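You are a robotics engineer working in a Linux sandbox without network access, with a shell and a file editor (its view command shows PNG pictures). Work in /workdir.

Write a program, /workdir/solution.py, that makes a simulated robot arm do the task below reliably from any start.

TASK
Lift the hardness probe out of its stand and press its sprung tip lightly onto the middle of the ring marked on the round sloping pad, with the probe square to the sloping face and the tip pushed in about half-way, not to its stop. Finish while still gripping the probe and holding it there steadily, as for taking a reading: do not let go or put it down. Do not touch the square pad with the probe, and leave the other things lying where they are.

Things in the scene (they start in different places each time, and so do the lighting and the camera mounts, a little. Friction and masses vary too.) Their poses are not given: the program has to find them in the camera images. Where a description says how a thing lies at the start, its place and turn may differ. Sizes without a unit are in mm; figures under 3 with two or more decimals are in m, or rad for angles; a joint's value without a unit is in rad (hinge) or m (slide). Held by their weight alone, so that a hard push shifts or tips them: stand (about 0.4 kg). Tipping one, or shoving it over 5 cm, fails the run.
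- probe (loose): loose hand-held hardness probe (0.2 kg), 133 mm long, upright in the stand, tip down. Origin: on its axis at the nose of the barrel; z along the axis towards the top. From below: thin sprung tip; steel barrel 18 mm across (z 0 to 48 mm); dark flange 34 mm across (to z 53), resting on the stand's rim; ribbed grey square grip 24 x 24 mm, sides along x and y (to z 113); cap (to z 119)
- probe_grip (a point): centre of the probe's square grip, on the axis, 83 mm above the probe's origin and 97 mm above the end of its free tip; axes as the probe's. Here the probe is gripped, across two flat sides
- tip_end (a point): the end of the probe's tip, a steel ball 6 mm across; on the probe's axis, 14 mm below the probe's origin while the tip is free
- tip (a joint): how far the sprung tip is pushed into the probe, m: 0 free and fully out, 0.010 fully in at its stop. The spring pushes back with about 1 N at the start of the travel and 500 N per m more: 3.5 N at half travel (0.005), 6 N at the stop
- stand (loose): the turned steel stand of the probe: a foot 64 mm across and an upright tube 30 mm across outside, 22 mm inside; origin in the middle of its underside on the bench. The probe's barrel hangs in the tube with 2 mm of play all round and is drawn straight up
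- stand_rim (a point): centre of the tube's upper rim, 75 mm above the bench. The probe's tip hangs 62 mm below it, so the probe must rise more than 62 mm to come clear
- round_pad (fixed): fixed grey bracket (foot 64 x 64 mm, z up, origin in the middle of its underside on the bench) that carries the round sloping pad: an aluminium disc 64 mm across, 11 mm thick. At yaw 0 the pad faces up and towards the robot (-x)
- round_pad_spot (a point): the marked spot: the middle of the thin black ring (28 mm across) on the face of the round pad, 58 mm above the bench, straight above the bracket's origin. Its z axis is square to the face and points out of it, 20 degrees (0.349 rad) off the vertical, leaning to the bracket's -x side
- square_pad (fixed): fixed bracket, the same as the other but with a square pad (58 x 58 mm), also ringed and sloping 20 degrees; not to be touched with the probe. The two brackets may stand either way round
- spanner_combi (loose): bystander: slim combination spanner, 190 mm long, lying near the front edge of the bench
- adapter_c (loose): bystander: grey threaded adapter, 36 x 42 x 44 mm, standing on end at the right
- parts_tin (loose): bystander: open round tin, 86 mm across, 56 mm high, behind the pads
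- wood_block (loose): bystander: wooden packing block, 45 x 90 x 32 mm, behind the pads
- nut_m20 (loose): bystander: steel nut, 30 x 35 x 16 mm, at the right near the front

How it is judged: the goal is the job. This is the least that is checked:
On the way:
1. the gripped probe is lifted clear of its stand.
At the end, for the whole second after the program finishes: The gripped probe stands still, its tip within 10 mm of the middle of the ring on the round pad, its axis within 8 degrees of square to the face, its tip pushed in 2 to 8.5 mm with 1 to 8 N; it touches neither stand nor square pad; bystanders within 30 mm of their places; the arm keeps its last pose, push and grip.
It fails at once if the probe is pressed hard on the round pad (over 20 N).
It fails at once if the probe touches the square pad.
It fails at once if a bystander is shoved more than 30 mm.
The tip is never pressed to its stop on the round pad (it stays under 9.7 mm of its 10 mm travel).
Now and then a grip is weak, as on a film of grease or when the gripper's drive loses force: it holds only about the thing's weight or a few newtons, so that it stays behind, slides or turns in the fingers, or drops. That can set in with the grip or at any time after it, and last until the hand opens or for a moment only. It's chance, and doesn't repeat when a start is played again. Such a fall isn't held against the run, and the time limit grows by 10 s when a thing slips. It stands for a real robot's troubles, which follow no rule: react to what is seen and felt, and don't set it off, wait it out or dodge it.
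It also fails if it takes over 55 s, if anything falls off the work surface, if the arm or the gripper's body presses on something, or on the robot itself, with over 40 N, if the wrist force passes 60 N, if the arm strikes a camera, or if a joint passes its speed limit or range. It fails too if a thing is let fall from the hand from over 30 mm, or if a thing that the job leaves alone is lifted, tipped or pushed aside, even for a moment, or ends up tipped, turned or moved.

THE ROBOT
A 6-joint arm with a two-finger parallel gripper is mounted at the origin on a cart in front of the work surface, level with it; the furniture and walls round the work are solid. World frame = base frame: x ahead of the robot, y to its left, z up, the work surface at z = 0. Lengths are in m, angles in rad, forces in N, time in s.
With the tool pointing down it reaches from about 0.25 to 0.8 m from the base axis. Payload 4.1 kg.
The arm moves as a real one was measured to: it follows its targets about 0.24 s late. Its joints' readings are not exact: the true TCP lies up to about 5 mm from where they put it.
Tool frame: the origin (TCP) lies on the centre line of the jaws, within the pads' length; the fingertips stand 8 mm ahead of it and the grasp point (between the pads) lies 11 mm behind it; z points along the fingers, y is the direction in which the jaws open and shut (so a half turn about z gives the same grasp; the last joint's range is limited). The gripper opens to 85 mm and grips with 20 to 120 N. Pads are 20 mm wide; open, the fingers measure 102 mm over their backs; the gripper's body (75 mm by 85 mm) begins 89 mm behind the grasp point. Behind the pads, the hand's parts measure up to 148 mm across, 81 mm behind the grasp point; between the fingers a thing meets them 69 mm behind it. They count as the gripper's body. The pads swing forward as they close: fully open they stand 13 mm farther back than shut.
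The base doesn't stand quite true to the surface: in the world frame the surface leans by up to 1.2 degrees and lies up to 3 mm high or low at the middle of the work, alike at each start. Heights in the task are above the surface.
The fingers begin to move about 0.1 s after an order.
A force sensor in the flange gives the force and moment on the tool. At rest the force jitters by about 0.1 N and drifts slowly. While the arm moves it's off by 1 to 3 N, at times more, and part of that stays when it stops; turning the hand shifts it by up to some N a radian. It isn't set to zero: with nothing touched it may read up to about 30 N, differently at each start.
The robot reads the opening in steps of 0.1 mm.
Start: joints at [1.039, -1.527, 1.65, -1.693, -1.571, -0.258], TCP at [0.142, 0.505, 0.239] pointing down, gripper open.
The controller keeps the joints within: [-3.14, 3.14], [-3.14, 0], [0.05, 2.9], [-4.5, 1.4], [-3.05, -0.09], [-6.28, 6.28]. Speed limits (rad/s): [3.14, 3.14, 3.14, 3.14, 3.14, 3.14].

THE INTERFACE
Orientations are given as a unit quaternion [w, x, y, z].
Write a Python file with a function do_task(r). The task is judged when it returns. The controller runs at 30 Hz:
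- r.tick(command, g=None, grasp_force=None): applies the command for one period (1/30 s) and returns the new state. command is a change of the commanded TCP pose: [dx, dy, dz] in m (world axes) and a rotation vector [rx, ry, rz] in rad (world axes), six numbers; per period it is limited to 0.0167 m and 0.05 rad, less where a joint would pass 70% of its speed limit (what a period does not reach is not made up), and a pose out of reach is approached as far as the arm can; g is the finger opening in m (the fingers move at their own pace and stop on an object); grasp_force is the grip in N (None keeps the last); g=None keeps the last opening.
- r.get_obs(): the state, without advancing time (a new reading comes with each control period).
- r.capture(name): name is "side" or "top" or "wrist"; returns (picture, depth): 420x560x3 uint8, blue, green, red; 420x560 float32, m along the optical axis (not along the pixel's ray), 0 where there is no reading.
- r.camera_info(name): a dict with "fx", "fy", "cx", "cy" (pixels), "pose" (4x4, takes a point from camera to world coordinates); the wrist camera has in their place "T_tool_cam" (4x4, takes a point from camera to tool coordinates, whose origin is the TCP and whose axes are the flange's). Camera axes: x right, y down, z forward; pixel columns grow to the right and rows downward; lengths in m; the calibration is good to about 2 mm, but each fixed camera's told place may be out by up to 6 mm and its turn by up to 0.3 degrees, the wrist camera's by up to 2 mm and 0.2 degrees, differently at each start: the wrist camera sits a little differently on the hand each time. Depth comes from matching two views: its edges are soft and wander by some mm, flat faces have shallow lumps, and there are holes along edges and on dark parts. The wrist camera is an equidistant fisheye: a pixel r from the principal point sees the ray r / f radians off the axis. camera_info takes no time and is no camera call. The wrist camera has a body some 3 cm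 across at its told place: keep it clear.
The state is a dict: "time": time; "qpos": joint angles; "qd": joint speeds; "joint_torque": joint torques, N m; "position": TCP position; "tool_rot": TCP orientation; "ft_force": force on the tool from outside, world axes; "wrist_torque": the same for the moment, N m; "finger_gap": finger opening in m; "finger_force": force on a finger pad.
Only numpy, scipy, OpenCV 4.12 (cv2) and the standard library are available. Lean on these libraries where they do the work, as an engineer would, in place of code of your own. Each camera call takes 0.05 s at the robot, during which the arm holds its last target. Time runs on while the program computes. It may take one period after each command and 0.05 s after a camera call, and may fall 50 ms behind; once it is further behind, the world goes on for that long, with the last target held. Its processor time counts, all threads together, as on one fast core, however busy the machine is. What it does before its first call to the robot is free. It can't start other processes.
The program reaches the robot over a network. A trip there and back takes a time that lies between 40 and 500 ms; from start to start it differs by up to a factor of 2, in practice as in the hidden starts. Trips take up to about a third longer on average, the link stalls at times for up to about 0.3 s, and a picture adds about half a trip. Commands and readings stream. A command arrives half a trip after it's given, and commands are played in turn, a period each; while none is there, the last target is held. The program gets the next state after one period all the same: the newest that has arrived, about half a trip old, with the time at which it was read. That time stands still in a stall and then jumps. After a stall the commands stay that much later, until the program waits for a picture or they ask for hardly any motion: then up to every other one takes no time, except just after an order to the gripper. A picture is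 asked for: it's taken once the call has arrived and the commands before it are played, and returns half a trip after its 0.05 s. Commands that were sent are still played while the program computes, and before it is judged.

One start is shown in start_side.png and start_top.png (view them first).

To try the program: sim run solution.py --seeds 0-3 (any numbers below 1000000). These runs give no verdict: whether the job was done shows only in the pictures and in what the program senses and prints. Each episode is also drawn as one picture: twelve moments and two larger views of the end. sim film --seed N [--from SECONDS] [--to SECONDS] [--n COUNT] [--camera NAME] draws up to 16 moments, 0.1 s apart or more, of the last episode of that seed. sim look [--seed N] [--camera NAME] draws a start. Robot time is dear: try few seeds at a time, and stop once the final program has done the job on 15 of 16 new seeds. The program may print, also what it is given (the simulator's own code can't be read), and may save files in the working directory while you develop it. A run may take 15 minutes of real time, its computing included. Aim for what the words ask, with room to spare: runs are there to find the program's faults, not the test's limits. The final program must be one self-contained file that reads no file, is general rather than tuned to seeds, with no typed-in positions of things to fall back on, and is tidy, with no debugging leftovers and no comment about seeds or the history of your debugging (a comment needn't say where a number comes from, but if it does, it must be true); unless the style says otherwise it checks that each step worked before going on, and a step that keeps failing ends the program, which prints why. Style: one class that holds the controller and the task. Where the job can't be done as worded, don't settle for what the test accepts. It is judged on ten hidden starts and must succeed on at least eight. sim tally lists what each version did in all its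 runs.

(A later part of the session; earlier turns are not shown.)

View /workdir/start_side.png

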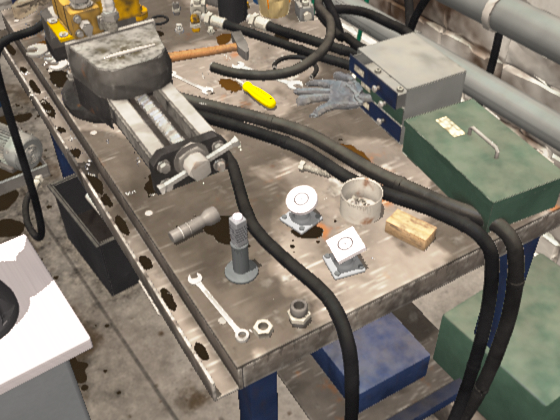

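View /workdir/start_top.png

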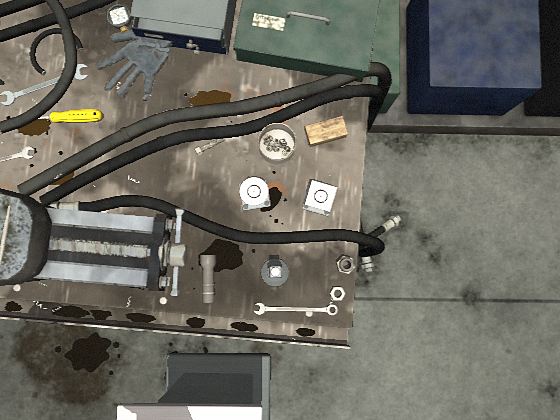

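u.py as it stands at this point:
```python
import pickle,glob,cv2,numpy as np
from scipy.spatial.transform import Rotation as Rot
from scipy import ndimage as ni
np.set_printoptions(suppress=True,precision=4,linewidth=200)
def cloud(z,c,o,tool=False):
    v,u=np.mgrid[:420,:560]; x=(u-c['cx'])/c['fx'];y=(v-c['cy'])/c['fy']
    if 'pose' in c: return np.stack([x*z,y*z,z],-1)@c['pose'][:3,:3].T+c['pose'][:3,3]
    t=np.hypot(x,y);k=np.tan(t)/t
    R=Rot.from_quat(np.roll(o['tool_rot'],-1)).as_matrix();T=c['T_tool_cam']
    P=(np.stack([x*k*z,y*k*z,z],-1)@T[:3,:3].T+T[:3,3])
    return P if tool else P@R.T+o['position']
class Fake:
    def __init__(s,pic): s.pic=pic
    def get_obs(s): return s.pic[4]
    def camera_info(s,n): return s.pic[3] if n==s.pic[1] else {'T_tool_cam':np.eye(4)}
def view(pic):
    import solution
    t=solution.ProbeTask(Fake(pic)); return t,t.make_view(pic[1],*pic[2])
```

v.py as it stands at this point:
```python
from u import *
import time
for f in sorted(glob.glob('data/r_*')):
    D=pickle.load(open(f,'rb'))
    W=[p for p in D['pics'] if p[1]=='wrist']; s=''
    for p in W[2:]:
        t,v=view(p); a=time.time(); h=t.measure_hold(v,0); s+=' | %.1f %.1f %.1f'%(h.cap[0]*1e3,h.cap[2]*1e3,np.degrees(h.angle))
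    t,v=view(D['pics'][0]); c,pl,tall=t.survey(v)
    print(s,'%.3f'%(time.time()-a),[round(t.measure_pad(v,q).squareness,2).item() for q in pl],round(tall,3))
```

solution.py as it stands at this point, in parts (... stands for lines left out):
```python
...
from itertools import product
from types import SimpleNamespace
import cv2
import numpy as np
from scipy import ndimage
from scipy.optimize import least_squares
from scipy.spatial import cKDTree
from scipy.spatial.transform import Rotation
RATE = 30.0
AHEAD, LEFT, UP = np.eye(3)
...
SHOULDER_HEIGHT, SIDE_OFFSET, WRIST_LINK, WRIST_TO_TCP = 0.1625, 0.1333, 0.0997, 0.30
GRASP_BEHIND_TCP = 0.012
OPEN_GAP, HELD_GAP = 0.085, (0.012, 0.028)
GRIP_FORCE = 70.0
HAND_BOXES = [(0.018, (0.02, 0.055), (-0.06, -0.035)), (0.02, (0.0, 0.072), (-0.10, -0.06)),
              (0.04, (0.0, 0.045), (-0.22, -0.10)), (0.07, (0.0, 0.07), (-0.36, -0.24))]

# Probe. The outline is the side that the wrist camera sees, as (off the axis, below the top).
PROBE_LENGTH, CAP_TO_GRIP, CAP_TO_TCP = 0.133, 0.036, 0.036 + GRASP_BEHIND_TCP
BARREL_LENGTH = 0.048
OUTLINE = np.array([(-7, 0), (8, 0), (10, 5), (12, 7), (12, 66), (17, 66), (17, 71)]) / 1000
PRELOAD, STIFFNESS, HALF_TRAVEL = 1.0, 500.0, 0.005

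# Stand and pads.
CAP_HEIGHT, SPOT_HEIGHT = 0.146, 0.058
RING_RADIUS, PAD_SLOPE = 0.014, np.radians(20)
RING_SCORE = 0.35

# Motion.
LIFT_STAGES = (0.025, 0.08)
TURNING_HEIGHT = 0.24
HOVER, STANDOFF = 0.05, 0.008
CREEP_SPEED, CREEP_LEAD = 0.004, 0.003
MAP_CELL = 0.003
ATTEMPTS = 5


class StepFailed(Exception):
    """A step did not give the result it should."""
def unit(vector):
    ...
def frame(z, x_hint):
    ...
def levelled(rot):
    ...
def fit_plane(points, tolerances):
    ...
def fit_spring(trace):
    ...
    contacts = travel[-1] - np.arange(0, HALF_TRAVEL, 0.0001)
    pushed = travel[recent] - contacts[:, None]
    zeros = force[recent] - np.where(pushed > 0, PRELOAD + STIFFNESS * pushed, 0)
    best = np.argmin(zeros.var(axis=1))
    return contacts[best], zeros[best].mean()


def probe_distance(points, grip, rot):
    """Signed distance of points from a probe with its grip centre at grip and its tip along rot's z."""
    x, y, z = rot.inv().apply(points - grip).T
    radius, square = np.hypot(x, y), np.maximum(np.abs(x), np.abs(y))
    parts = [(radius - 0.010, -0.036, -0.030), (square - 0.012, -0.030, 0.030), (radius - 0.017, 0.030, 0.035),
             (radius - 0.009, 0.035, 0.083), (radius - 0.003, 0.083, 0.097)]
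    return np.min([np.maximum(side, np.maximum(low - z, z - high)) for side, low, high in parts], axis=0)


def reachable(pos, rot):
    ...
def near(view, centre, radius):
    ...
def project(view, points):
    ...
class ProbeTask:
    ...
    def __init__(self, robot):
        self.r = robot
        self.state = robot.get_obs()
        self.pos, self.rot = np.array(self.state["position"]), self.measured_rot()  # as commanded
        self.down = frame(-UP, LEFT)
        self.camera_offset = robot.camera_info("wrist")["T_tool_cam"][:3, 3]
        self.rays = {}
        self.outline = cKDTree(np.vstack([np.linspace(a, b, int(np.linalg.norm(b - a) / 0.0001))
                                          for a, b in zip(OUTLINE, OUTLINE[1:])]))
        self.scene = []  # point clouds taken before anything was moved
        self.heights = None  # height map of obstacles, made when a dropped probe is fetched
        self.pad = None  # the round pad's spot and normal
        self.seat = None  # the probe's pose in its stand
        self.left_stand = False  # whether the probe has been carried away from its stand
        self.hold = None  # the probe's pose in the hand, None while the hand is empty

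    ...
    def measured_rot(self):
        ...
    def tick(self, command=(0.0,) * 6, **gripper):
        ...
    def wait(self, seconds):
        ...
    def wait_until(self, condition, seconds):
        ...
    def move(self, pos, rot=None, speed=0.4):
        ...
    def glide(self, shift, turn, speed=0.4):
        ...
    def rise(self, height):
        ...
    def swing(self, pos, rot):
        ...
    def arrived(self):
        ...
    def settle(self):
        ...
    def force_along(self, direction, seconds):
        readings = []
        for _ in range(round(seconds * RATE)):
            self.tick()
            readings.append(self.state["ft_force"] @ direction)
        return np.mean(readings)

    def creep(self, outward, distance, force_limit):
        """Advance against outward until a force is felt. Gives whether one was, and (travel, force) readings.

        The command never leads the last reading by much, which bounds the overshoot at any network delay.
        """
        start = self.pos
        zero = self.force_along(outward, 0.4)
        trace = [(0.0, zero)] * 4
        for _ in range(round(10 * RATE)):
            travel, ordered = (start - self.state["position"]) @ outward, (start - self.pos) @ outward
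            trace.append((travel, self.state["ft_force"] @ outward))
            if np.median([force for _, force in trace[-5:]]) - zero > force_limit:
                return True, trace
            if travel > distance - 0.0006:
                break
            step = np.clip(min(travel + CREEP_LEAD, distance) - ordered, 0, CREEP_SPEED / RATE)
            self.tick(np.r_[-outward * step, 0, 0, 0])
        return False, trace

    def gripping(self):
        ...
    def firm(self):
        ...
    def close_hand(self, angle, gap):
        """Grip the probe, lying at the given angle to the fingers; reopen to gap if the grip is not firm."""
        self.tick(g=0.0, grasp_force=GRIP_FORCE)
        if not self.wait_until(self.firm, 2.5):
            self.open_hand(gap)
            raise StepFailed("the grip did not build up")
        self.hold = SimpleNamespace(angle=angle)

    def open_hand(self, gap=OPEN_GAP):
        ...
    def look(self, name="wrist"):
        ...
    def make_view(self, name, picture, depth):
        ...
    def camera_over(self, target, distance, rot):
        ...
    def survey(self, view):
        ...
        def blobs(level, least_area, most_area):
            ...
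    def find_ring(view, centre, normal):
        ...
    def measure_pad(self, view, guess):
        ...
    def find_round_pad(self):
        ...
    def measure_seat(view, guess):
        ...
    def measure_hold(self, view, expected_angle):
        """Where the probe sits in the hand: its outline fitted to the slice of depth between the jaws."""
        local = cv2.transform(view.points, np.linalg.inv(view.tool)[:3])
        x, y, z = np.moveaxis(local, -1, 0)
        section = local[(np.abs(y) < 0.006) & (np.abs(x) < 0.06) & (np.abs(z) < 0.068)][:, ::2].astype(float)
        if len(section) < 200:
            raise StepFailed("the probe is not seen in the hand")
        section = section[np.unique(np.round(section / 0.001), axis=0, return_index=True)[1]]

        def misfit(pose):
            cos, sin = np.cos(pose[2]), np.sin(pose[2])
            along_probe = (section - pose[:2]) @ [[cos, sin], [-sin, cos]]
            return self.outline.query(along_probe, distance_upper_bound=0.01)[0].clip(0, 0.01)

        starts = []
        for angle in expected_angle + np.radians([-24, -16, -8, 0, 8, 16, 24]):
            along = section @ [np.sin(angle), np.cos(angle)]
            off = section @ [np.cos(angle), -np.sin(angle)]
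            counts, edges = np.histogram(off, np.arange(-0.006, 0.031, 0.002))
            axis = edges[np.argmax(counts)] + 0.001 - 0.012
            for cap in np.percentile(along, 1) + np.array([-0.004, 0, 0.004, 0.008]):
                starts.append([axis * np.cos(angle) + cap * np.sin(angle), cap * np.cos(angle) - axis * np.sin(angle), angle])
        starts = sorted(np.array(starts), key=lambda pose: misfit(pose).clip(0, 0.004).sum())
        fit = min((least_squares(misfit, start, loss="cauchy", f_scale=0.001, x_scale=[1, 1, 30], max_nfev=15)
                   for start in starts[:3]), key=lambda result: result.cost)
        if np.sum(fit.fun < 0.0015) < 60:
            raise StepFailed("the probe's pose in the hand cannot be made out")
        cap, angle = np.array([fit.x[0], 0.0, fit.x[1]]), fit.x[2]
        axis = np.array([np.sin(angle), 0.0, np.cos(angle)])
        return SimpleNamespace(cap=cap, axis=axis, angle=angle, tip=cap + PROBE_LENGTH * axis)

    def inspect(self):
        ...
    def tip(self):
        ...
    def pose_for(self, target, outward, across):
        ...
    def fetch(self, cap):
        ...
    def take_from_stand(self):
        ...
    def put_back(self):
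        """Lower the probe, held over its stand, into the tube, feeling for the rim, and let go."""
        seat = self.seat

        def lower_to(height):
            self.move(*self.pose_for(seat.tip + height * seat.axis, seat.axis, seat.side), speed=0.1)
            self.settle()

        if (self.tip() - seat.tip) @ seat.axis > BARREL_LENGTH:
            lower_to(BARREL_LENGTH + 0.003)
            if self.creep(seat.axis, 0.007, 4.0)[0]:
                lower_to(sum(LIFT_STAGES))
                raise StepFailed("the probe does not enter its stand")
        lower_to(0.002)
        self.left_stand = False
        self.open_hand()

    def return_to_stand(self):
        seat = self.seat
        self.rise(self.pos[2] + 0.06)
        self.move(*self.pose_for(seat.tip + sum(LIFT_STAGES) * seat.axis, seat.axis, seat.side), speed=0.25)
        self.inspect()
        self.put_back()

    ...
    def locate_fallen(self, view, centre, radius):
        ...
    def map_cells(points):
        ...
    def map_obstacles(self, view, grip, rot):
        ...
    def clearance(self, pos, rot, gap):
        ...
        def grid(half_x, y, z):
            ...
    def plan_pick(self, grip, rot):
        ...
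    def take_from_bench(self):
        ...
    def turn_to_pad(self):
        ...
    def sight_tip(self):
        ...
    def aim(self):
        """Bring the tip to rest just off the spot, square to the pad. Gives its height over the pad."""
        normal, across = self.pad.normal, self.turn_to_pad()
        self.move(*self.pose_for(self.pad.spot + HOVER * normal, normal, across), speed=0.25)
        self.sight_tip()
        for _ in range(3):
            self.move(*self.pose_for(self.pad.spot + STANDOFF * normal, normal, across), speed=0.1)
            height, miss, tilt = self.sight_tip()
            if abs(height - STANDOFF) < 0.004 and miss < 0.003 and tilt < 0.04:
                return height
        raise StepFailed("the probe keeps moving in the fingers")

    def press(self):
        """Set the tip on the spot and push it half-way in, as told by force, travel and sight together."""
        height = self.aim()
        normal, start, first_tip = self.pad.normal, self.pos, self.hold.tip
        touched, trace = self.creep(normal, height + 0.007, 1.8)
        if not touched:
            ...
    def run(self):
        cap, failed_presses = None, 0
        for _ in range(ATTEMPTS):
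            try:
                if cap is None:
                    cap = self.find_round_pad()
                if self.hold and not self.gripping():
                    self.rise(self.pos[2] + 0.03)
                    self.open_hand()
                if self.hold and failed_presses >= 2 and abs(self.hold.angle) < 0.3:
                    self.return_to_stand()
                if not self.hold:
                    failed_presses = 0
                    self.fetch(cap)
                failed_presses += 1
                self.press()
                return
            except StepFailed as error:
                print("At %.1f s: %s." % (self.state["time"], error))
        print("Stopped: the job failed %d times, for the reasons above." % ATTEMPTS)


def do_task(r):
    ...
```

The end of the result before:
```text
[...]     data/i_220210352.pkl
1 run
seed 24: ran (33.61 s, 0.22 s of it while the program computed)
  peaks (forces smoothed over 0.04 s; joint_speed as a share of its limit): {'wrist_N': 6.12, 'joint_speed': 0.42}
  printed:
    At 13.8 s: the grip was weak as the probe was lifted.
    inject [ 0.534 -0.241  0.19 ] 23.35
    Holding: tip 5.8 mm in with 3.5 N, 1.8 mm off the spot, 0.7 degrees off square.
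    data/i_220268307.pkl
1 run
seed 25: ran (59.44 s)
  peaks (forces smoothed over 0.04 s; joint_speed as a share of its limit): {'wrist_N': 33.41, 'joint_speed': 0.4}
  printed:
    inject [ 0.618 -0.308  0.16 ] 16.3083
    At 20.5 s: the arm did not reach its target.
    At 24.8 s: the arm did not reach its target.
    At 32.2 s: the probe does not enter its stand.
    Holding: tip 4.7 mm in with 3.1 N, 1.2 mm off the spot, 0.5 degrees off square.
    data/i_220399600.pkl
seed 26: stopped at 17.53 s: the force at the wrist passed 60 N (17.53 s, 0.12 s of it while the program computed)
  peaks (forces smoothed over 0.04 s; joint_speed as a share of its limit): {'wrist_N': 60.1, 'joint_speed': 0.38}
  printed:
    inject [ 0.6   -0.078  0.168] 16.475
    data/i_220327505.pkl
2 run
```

```bash
cd /workdir; cat > v.py <<'E'
from u import *
import sys
for f in sys.argv[1:]:
    D=pickle.load(open(f'data/{f}.pkl','rb')); print(f)
    for p in D['pics']:
        if p[1]=='wrist' and p[4]['finger_gap']<.03:
            t,v=view(p)
            try: t.hold=h=t.measure_hold(v,0); print('%.1f cap %.1f %.1f ang %.1f ff %.1f gap %.1f'%(p[4]['time'],h.cap[0]*1e3,h.cap[2]*1e3,np.degrees(h.angle),p[4]['finger_force'],p[4]['finger_gap']*1e3),t.tip()*1e3,p[4]['ft_force'].round(1))
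            except Exception as e: print(p[4]['time'],e)
    if f=='i_220399600':
        for o,p,k in D['log'][::3]:
            if 29<o['time']<32: print('%.2f'%o['time'],o['position']*1e3,o['ft_force'].round(1))
E
python3 v.py i_220164668 i_220268307 i_220399600
```

View /workdir/pics/film_17_21.png

```text
i_220164668
12.3 cap 1.3 -47.9 ang 0.1 ff 69.5 gap 22.2 [ 435.7051 -226.7577   37.8588] [ -2.6  -5.9 -12.3]
14.2 cap 1.2 -31.1 ang 0.8 ff 70.3 gap 21.0 [ 436.5323 -225.2155  101.1172] [ -2.6  -5.6 -12.3]
27.1 cap 1.8 -47.6 ang 0.9 ff 68.6 gap 22.3 [ 436.8113 -226.1846   37.6114] [ -2.   -5.8 -12.2]
28.9 cap 2.0 -47.7 ang 0.7 ff 68.6 gap 22.3 [ 437.5737 -226.2744  117.666 ] [ -2.3  -5.9 -12. ]
31.6 cap 1.9 -47.6 ang 0.4 ff 68.6 gap 22.2 [628.1926 -26.3186 102.7709] [ -2.1  -5.7 -12. ]
33.3 cap 1.6 -47.8 ang 0.8 ff 68.6 gap 22.2 [641.2043 -29.6648  64.6875] [ -2.   -6.1 -12.2]
38.2 cap 1.6 -47.7 ang 1.0 ff 69.0 gap 22.2 [645.9094 -30.9889  51.5597] [-4.1 -5.  -8.5]
40.0 cap 2.2 -47.7 ang 0.4 ff 69.0 gap 22.2 [645.2992 -31.5645  52.4991] [-3.5 -4.9 -9.2]
i_220268307
12.3 cap -0.9 -23.1 ang 0.6 ff 5.9 gap 23.6 [ 450.6951 -219.8453   13.752 ] [ 0.  -3.2  1.6]
20.8 cap 0.5 -47.0 ang 0.1 ff 66.7 gap 22.5 [ 451.1962 -220.4865   37.6266] [-0.1 -2.7 -0.7]
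22.8 cap 0.4 -47.1 ang 0.7 ff 66.7 gap 22.5 [ 451.3988 -219.1226  117.4258] [-0.5 -2.5 -0.6]
24.7 cap 0.7 -47.0 ang -0.1 ff 68.6 gap 22.4 [ 594.8307 -252.6214  103.353 ] [-1.1 -1.  -1.3]
26.3 cap 0.8 -47.0 ang -0.5 ff 68.4 gap 22.4 [ 609.5798 -253.7965   65.0644] [-1.5 -1.5 -0.8]
31.5 cap 0.5 -46.8 ang 0.6 ff 68.9 gap 22.4 [ 614.7096 -252.2847   51.7252] [-3.2 -0.8  2. ]
i_220399600
12.1 cap 0.4 -47.3 ang 0.2 ff 69.9 gap 22.1 [ 448.8543 -289.2626   38.7289] [ 0.  -4.  -2.9]
13.9 cap 0.4 -47.3 ang 0.3 ff 69.9 gap 22.1 [ 449.8512 -288.9322  118.7273] [ 0.1 -3.7 -2.6]
15.9 cap 0.4 -47.2 ang 0.3 ff 70.0 gap 22.1 [ 635.4919 -300.3238  104.0364] [ 0.4 -4.6 -2.3]
17.5 cap 4.0 -20.2 ang -1.6 ff 70.2 gap 23.0 [ 657.3487 -297.4467   43.017 ] [-14.8  -6.8  29.4]
21.8 cap 2.6 -30.0 ang 1.5 ff 68.0 gap 20.4 [ 638.2479 -293.1146   85.7733] [ 0.5 -4.5 -2.5]
27.2 cap 4.4 -20.8 ang -1.8 ff 68.0 gap 20.4 [ 448.8222 -290.9263   93.6729] [ 0.3 -4.  -1.9]
34.0 cap 4.4 -20.7 ang -1.4 ff 68.0 gap 20.3 [ 449.8226 -289.3862  120.0511] [ 0.4 -3.6 -1.9]
47.0 cap 0.8 -47.0 ang 0.6 ff 69.4 gap 22.1 [ 444.2148 -284.6742   38.7248] [ 0.7 -3.8 -2.6]
48.7 cap 0.9 -47.0 ang 0.7 ff 69.4 gap 22.1 [ 445.3292 -284.2249  118.7157] [ 0.5 -4.2 -2.8]
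50.7 cap 0.7 -46.9 ang 0.4 ff 69.3 gap 22.1 [ 635.639  -302.3796  105.2063] [ 0.6 -3.9 -2.5]
52.2 cap 1.0 -46.9 ang 0.2 ff 69.3 gap 22.1 [ 648.3999 -296.5976   65.8252] [ 0.7 -4.4 -2.3]
57.5 cap 0.6 -46.9 ang 0.9 ff 69.6 gap 22.1 [ 652.5344 -294.0634   52.4146] [-1.1 -4.2  0.6]
29.06 [ 448.0871 -292.9508  178.089 ] [ 0.4 -4.1 -2. ]
29.13 [ 448.0897 -292.9484  178.0332] [ 0.5 -3.9 -2.3]
29.26 [ 448.0812 -292.948   177.8134] [ 0.2 -3.8 -2.4]
29.35 [ 448.0841 -292.9514  177.5582] [ 0.7 -4.2 -2.2]
29.44 [ 448.082  -292.949   177.2511] [ 0.4 -4.1 -2.2]
29.53 [ 448.0745 -292.9499  176.9101] [ 1. -4. -2.]
29.66 [ 448.0697 -292.9538  176.4259] [ 0.4 -3.8 -1.8]
29.76 [ 448.0634 -292.9468  176.0388] [ 0.3 -4.5 -1.7]
29.86 [ 448.0591 -292.9512  175.6586] [ 0.4 -4.3 -2. ]
29.96 [ 448.0528 -292.9535  175.2633] [ 0.1 -4.4 -1.7]
30.05 [ 448.0525 -292.9532  174.9001] [ 0.1 -4.1 -1.6]
30.15 [ 448.0449 -292.954   174.5004] [ 0.5 -3.8 -1.8]
30.24 [ 448.0415 -292.9556  174.1374] [ 0.3 -3.7 -2.1]
30.36 [ 448.0715 -292.9986  173.7563] [ 0.2 -4.1  0.3]
30.46 [ 448.1353 -293.0795  173.5464] [ 0.4 -4.1  2.6]
30.56 [ 448.2475 -293.162   173.3256] [ 0.9 -4.2  4.1]
30.66 [ 448.3298 -293.2436  173.1022] [ 1.2 -4.1  6.3]
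30.74 [ 448.399  -293.305   172.9124] [ 1.  -4.2  7.6]
30.84 [ 448.4706 -293.373   172.6711] [ 2.8 -5.2  2.5]
30.96 [ 448.0491 -292.9944  171.6933] [ 1.1 -4.6 -2.1]
31.06 [ 448.0041 -292.9268  172.7531] [ 0.2 -3.6 -2.2]
31.13 [ 448.0048 -292.881   174.9002] [ 0.2 -3.8 -2.6]
31.26 [ 448.1124 -292.8992  181.3389] [-0.3 -4.4 -2.7]
31.35 [ 448.2216 -292.9472  188.0021] [-0.5 -4.1 -1.8]
31.45 [ 448.3654 -292.9872  196.5154] [-0.2 -4.3 -2.1]
31.56 [ 448.51   -293.0096  205.7655] [ 0.1 -4.  -2.5]
31.65 [ 448.5921 -292.9936  213.0552] [ 0.3 -3.9 -2.5]
31.75 [ 448.6671 -292.975   220.193 ] [ 0.3 -3.9 -2.2]
31.84 [ 448.7138 -292.9582  225.3035] [ 0.  -4.  -2.7]
31.95 [ 448.726  -292.9106  228.9972] [ 0.1 -3.7 -2.1]
```

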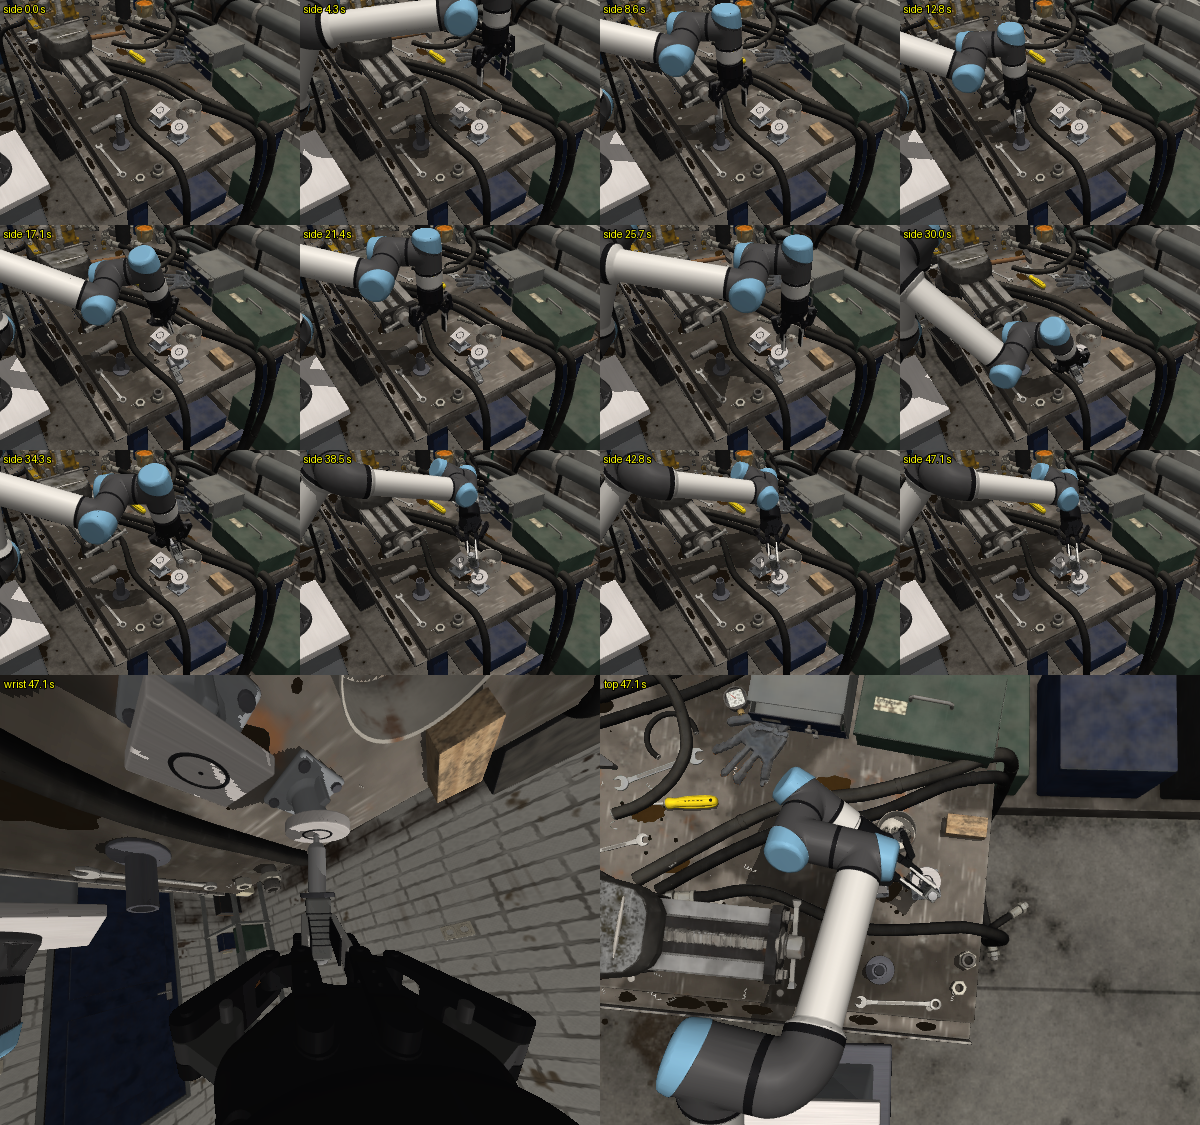

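```bash
cd /workdir; cat > v2.py <<'E'
from u import *
import solution
row=[]
for f,ts,a in [('i_220399600',[17.5,21.8,27.2],0),('i_220268307',[12.3],0),('i_220076465',[99],.8),('i_220072105',[99],1.3)]:
    D=pickle.load(open(f'data/{f}.pkl','rb'))
    for tt in ts:
        p=min([p for p in D['pics'] if p[1]=='wrist'],key=lambda p:abs(p[4]['time']-tt))
        _,_,(im,z),c,o=p; P=cloud(z,c,o,True); Q=P[(z>0)&(abs(P[...,1])<.006)]
        t,v=view(p); h=t.measure_hold(v,a); print(h)
        g=np.full((560,560,3),255,np.uint8); ff=lambda x,z:(int(200+x*3.5),int(270+z*3.5))
        n=np.array([h.axis[2],0,-h.axis[0]])
        O=[(h.cap+u*n+w*h.axis)*1000 for u,w in solution.OUTLINE]
        for A,B in zip(O,O[1:]): cv2.line(g,ff(A[0],A[2]),ff(B[0],B[2]),(0,0,255))
        for q in Q*1000: cv2.circle(g,ff(q[0],q[2]),0,(0,0,0))
        row.append(g)
cv2.imwrite('m.png',np.vstack([np.hstack(row[:3]),np.hstack(row[3:])]))
E
python3 v2.py
```

View /workdir/m.png

```text
namespace(cap=array([ 0.004 ,  0.    , -0.0202]), axis=array([-0.0283,  0.    ,  0.9996]), angle=np.float64(-0.028256917149747117), tip=array([0.0003, 0.    , 0.1128]))
namespace(cap=array([ 0.0026,  0.    , -0.03  ]), axis=array([0.0258, 0.    , 0.9997]), angle=np.float64(0.02582037116953717), tip=array([0.006, 0.   , 0.103]))
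namespace(cap=array([ 0.0044,  0.    , -0.0208]), axis=array([-0.0322,  0.    ,  0.9995]), angle=np.float64(-0.032236196259211605), tip=array([0.0002, 0.    , 0.1121]))
namespace(cap=array([-0.0009,  0.    , -0.0231]), axis=array([0.0104, 0.    , 0.9999]), angle=np.float64(0.010398302965500322), tip=array([0.0004, 0.    , 0.1098]))
namespace(cap=array([-0.0225,  0.    , -0.0037]), axis=array([0.8224, 0.    , 0.569 ]), angle=np.float64(0.9655355004938978), tip=array([0.0869, 0.    , 0.072 ]))
namespace(cap=array([-0.035 ,  0.    , -0.0018]), axis=array([0.9738, 0.    , 0.2274]), angle=np.float64(1.3414084178263943), tip=array([0.0946, 0.    , 0.0284]))
```

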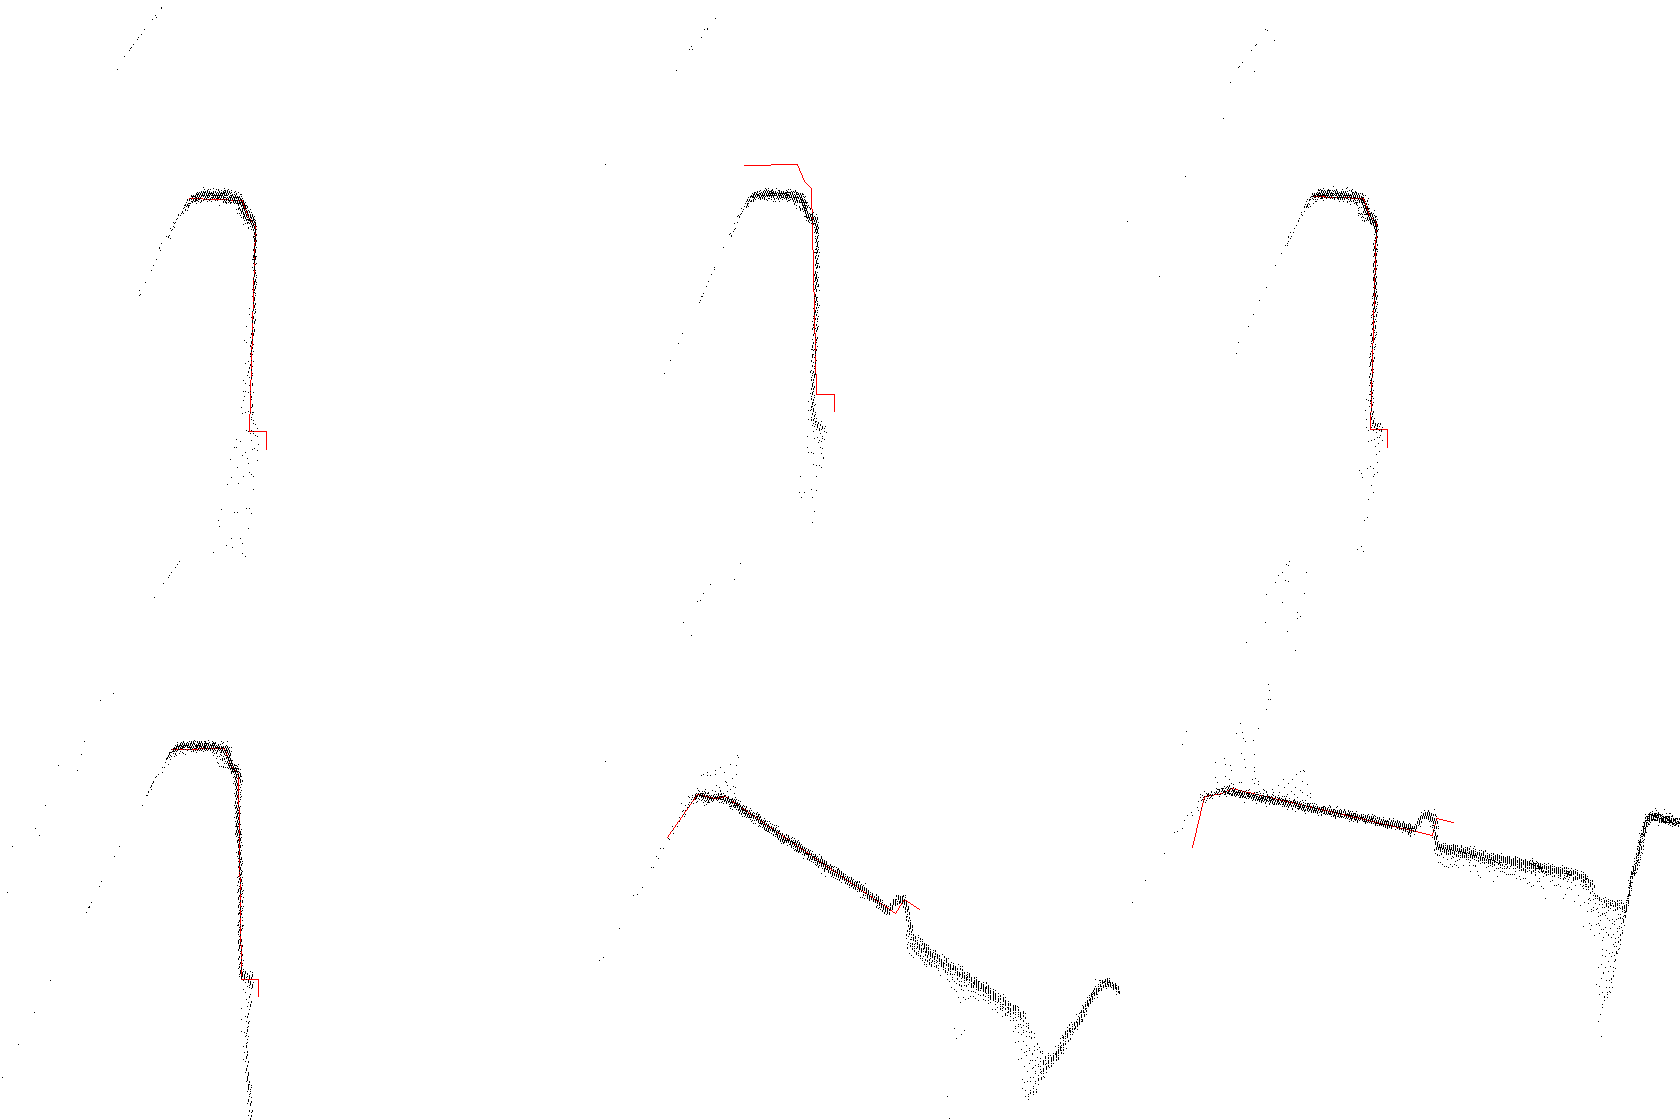

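```bash
cd /workdir; python3 - <<'E'
s=open('solution.py').read()
s=s.replace("(17, 66), (17, 71)]) / 1000","(17, 66), (17, 71), (9, 71), (9, 119)]) / 1000\nOUTLINE_CELL, OUTLINE_MARGIN = 0.0002, 0.025")
a=s.index("        self.outline = cKDTree"); b=s.index("        self.scene = []")
s=s[:a]+"        self.outline = outline_distances()\n"+s[b:]
s=s.replace('''def probe_distance(''','''def outline_distances():
    """A grid of distances from the probe's outline, indexed as the outline's points plus the margin."""
    corners = np.round((OUTLINE + OUTLINE_MARGIN) / OUTLINE_CELL).astype(np.int32)
    canvas = np.ones(corners.max(0) + round(OUTLINE_MARGIN / OUTLINE_CELL), np.uint8)
    cv2.polylines(canvas, [corners[:, ::-1].copy()], False, 0)
    return np.minimum(cv2.distanceTransform(canvas, cv2.DIST_L2, cv2.DIST_MASK_PRECISE) * OUTLINE_CELL, 0.005).astype(float)


def probe_distance(''')
a=s.index("        def misfit(pose)"); b=s.index("        if np.sum(fit.fun < 0.0015)")
s=s[:a]+'''        def turned(angle):
            return section @ [[np.cos(angle), np.sin(angle)], [-np.sin(angle), np.cos(angle)]]

        def misfit(pose):
            """Distances from the outline for (angle, cap's place across the probe, cap's place along it)."""
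            cells = (turned(pose[0]) - pose[1:] + OUTLINE_MARGIN) / OUTLINE_CELL
            return ndimage.map_coordinates(self.outline, cells.T, order=1, mode="nearest")

        starts = []
        for angle in expected_angle + np.radians(np.arange(-24, 25, 4)):
            counts, edges = np.histogram(turned(angle)[:, 0], np.arange(-0.006, 0.031, 0.002))
            across = edges[np.argmax(counts)] + 0.001 - 0.012  # the fullest bin is the grip's flat side
            starts += [np.array([angle, across, along]) for along in np.arange(-0.064, 0.01, 0.003)]
        starts.sort(key=lambda pose: misfit(pose).sum())
        fit = min((least_squares(misfit, start, loss="cauchy", f_scale=0.001, x_scale=[30, 1, 1], max_nfev=15)
                   for start in starts[:3]), key=lambda result: result.cost)
'''+s[b:]
s=s.replace('''        cap, angle = np.array([fit.x[0], 0.0, fit.x[1]]), fit.x[2]
        axis = np.array([np.sin(angle), 0.0, np.cos(angle)])
        return SimpleNamespace(cap=cap, axis=axis, angle=angle, tip=cap + PROBE_LENGTH * axis)
''','''        return held_at(*fit.x)
''')
s=s.replace('''def probe_distance(''','''def held_at(angle, across, along):
    """The probe in the tool frame, turned by angle about the jaws' axis, with its cap at (across, along)."""
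    turn = Rotation.from_euler("y", angle)
    cap, axis = turn.apply([across, 0.0, along]), turn.apply(UP)
    return SimpleNamespace(cap=cap, axis=axis, angle=angle, tip=cap + PROBE_LENGTH * axis)


def probe_distance(''')
s=s.replace("self.hold = SimpleNamespace(angle=angle)","self.hold = held_at(angle, 0.0, -CAP_TO_TCP)")
# put back along the way it came
s=s.replace('''        if (self.tip() - seat.tip) @ seat.axis > BARREL''','''        if abs(self.hold.angle) < 0.04 and abs(self.hold.cap[0]) < 0.003:
            self.hold = held_at(0.0, 0.0, self.hold.cap[2])  # it has only slid, so it goes back the way it came out
        if (self.tip() - seat.tip) @ seat.axis > BARREL''')
# guarded descent
s=s.replace("def creep(self, outward, distance, force_limit):","def creep(self, outward, distance, force_limit, pace=CREEP):")
s=s.replace('''        start = self.pos
        zero = self.force_along(outward, 0.4)''','''        start, (speed, lead) = self.pos, pace
        zero = self.force_along(outward, 0.4)''')
s=s.replace("min(travel + CREEP_LEAD, distance) - ordered, 0, CREEP_SPEED / RATE)","min(travel + lead, distance) - ordered, 0, speed / RATE)")
s=s.replace("CREEP_SPEED, CREEP_LEAD = 0.004, 0.003","CREEP, APPROACH = (0.004, 0.003), (0.015, 0.006)  # speed, and how far the command may lead the reading")
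s=s.replace("if travel > distance - 0.0006:","if travel > distance - 0.001:")
a=s.index("        normal, across = self.pad.normal, self.turn_to_pad()"); b=s.index('        raise StepFailed("the probe keeps moving')
s=s[:a]+'''        normal, across = self.pad.normal, self.turn_to_pad()

        def place_tip(height):
            self.move(*self.pose_for(self.pad.spot + height * normal, normal, across), speed=0.25)

        place_tip(HOVER)
        height, miss, tilt = self.sight_tip()
        for _ in range(3):
            if miss > 0.002 or tilt > 0.03 or height < STANDOFF:
                place_tip(max(height, STANDOFF))
            if height > STANDOFF and self.creep(normal, height - STANDOFF, 1.8, APPROACH)[0]:
                self.move(self.pos + 0.008 * normal)
            height, miss, tilt = self.sight_tip()
            if abs(height - STANDOFF) < 0.003 and miss < 0.003 and tilt < 0.04:
                return height
'''+s[b:]
s=s.replace('''                if self.hold and not self.gripping():
                    self.rise(self.pos[2] + 0.03)
                    self.open_hand()
''','''                if self.hold and failed_presses:
                    self.move(self.pos + 0.025 * self.pad.normal, speed=0.1)
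                if self.hold and not self.gripping():
                    self.open_hand()
''')
s=s.replace('''                if self.hold and failed_presses >= 2 and abs(self.hold.angle) < 0.3:
                    self.return_to_stand()
''','''                if self.hold:
                    self.inspect()
                    if failed_presses == 2 and abs(self.hold.angle) < 0.3:
                        failed_presses = 0
                        self.return_to_stand()
                    else:
                        self.clear_stand()
''')
s=s.replace('''    def return_to_stand(self):''','''    def clear_stand(self):
        """Finish a lift that was broken off, so that the tip is above the rim before it moves sideways."""
        if not self.left_stand:
            self.rise(self.pos[2] + self.seat.tip[2] + sum(LIFT_STAGES) - self.tip()[2])
            self.left_stand = True

    def return_to_stand(self):''')
open('solution.py','w').write(s)
E
python3 v2.py; python3 v.py i_220164668 r_219681168 r_219637445; python3 - <<'E'
from u import *
import time
D=pickle.load(open('data/r_219637445.pkl','rb'));t,v=view(D['pics'][-1]);a=time.time();t.measure_hold(v,0);print(time.time()-a)
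E
```

View /workdir/m.png

```text
namespace(cap=array([ 0.0039,  0.    , -0.0204]), axis=array([-0.0231,  0.    ,  0.9997]), angle=np.float64(-0.023108271575755544), tip=array([0.0009, 0.    , 0.1126]))
namespace(cap=array([ 0.0046,  0.    , -0.0208]), axis=array([-0.0203,  0.    ,  0.9998]), angle=np.float64(-0.020302257455952485), tip=array([0.0019, 0.    , 0.1121]))
namespace(cap=array([ 0.0041,  0.    , -0.0211]), axis=array([-0.0195,  0.    ,  0.9998]), angle=np.float64(-0.01954233743436047), tip=array([0.0015, 0.    , 0.1119]))
namespace(cap=array([-0.0016,  0.    , -0.0232]), axis=array([0.0341, 0.    , 0.9994]), angle=np.float64(0.03408512750125961), tip=array([0.003 , 0.    , 0.1097]))
namespace(cap=array([-0.0225,  0.    , -0.004 ]), axis=array([0.8156, 0.    , 0.5787]), angle=np.float64(0.9537172063123133), tip=array([0.086 , 0.    , 0.0729]))
namespace(cap=array([-0.0387,  0.    , -0.002 ]), axis=array([0.9758, 0.    , 0.2188]), angle=np.float64(1.3502043232933294), tip=array([0.0911, 0.    , 0.0271]))
i_220164668
12.3 cap -0.4 -47.9 ang 3.8 ff 69.5 gap 22.2 [ 436.4714 -219.9375   38.1649] [ -2.6  -5.9 -12.3]
14.2 cap 0.9 -31.2 ang 1.4 ff 70.3 gap 21.0 [ 436.6643 -224.0462  101.2256] [ -2.6  -5.6 -12.3]
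27.1 cap 0.5 -47.6 ang 3.6 ff 68.6 gap 22.3 [ 437.0548 -221.288    37.8192] [ -2.   -5.8 -12.2]
28.9 cap 2.2 -47.7 ang 0.4 ff 68.6 gap 22.3 [ 437.5531 -226.6932  117.6733] [ -2.3  -5.9 -12. ]
31.6 cap 2.0 -47.6 ang 0.5 ff 68.6 gap 22.2 [628.2332 -26.1786 102.8112] [ -2.1  -5.7 -12. ]
33.3 cap 1.9 -47.9 ang 0.4 ff 68.6 gap 22.2 [640.9544 -30.2011  64.7817] [ -2.   -6.1 -12.2]
38.2 cap 1.9 -47.8 ang 0.4 ff 69.0 gap 22.2 [645.5224 -31.9083  51.6129] [-4.1 -5.  -8.5]
40.0 cap 2.4 -47.8 ang 0.1 ff 69.0 gap 22.2 [645.0859 -31.9999  52.6029] [-3.5 -4.9 -9.2]
r_219681168
11.6 cap -1.3 -47.7 ang 3.7 ff 69.5 gap 22.3 [ 441.695  -249.2272   37.7757] [2.6 8.5 2.2]
13.4 cap 0.3 -47.9 ang -0.2 ff 69.5 gap 22.3 [ 442.531  -256.4337  117.7103] [1.6 8.2 2.6]
15.7 cap 0.1 -47.7 ang -0.0 ff 28.9 gap 23.3 [625.8347 -91.4306 101.1696] [2.2 8.1 2.4]
17.3 cap 0.5 -44.7 ang -1.0 ff 76.1 gap 21.9 [639.6919 -95.1779  61.2514] [1.8 8.1 2.5]
23.7 cap 0.4 -44.8 ang -0.5 ff 76.7 gap 21.9 [643.9655 -93.4482  50.9126] [0.5 8.7 5.7]
r_219637445
13.0 cap -2.2 -48.1 ang 3.3 ff 68.8 gap 22.3 [ 449.9441 -158.3807   38.6187] [-1.1  1.7  1.6]
14.8 cap -0.6 -47.9 ang -0.2 ff 68.8 gap 22.3 [ 446.6629 -163.4292  118.26  ] [-1.3  1.7  1.9]
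17.0 cap -0.7 -48.0 ang -0.5 ff 68.7 gap 22.3 [ 633.5291 -268.5288  103.4191] [-0.8  0.5  1.6]
18.5 cap -0.3 -47.9 ang -0.5 ff 68.7 gap 22.3 [ 647.3087 -271.3288   64.9764] [-0.1  0.6  1.6]
24.0 cap -0.2 -48.1 ang -1.0 ff 69.3 gap 22.3 [ 651.5946 -273.5132   52.5919] [-2.   1.2  5.1]
0.05500984191894531
```

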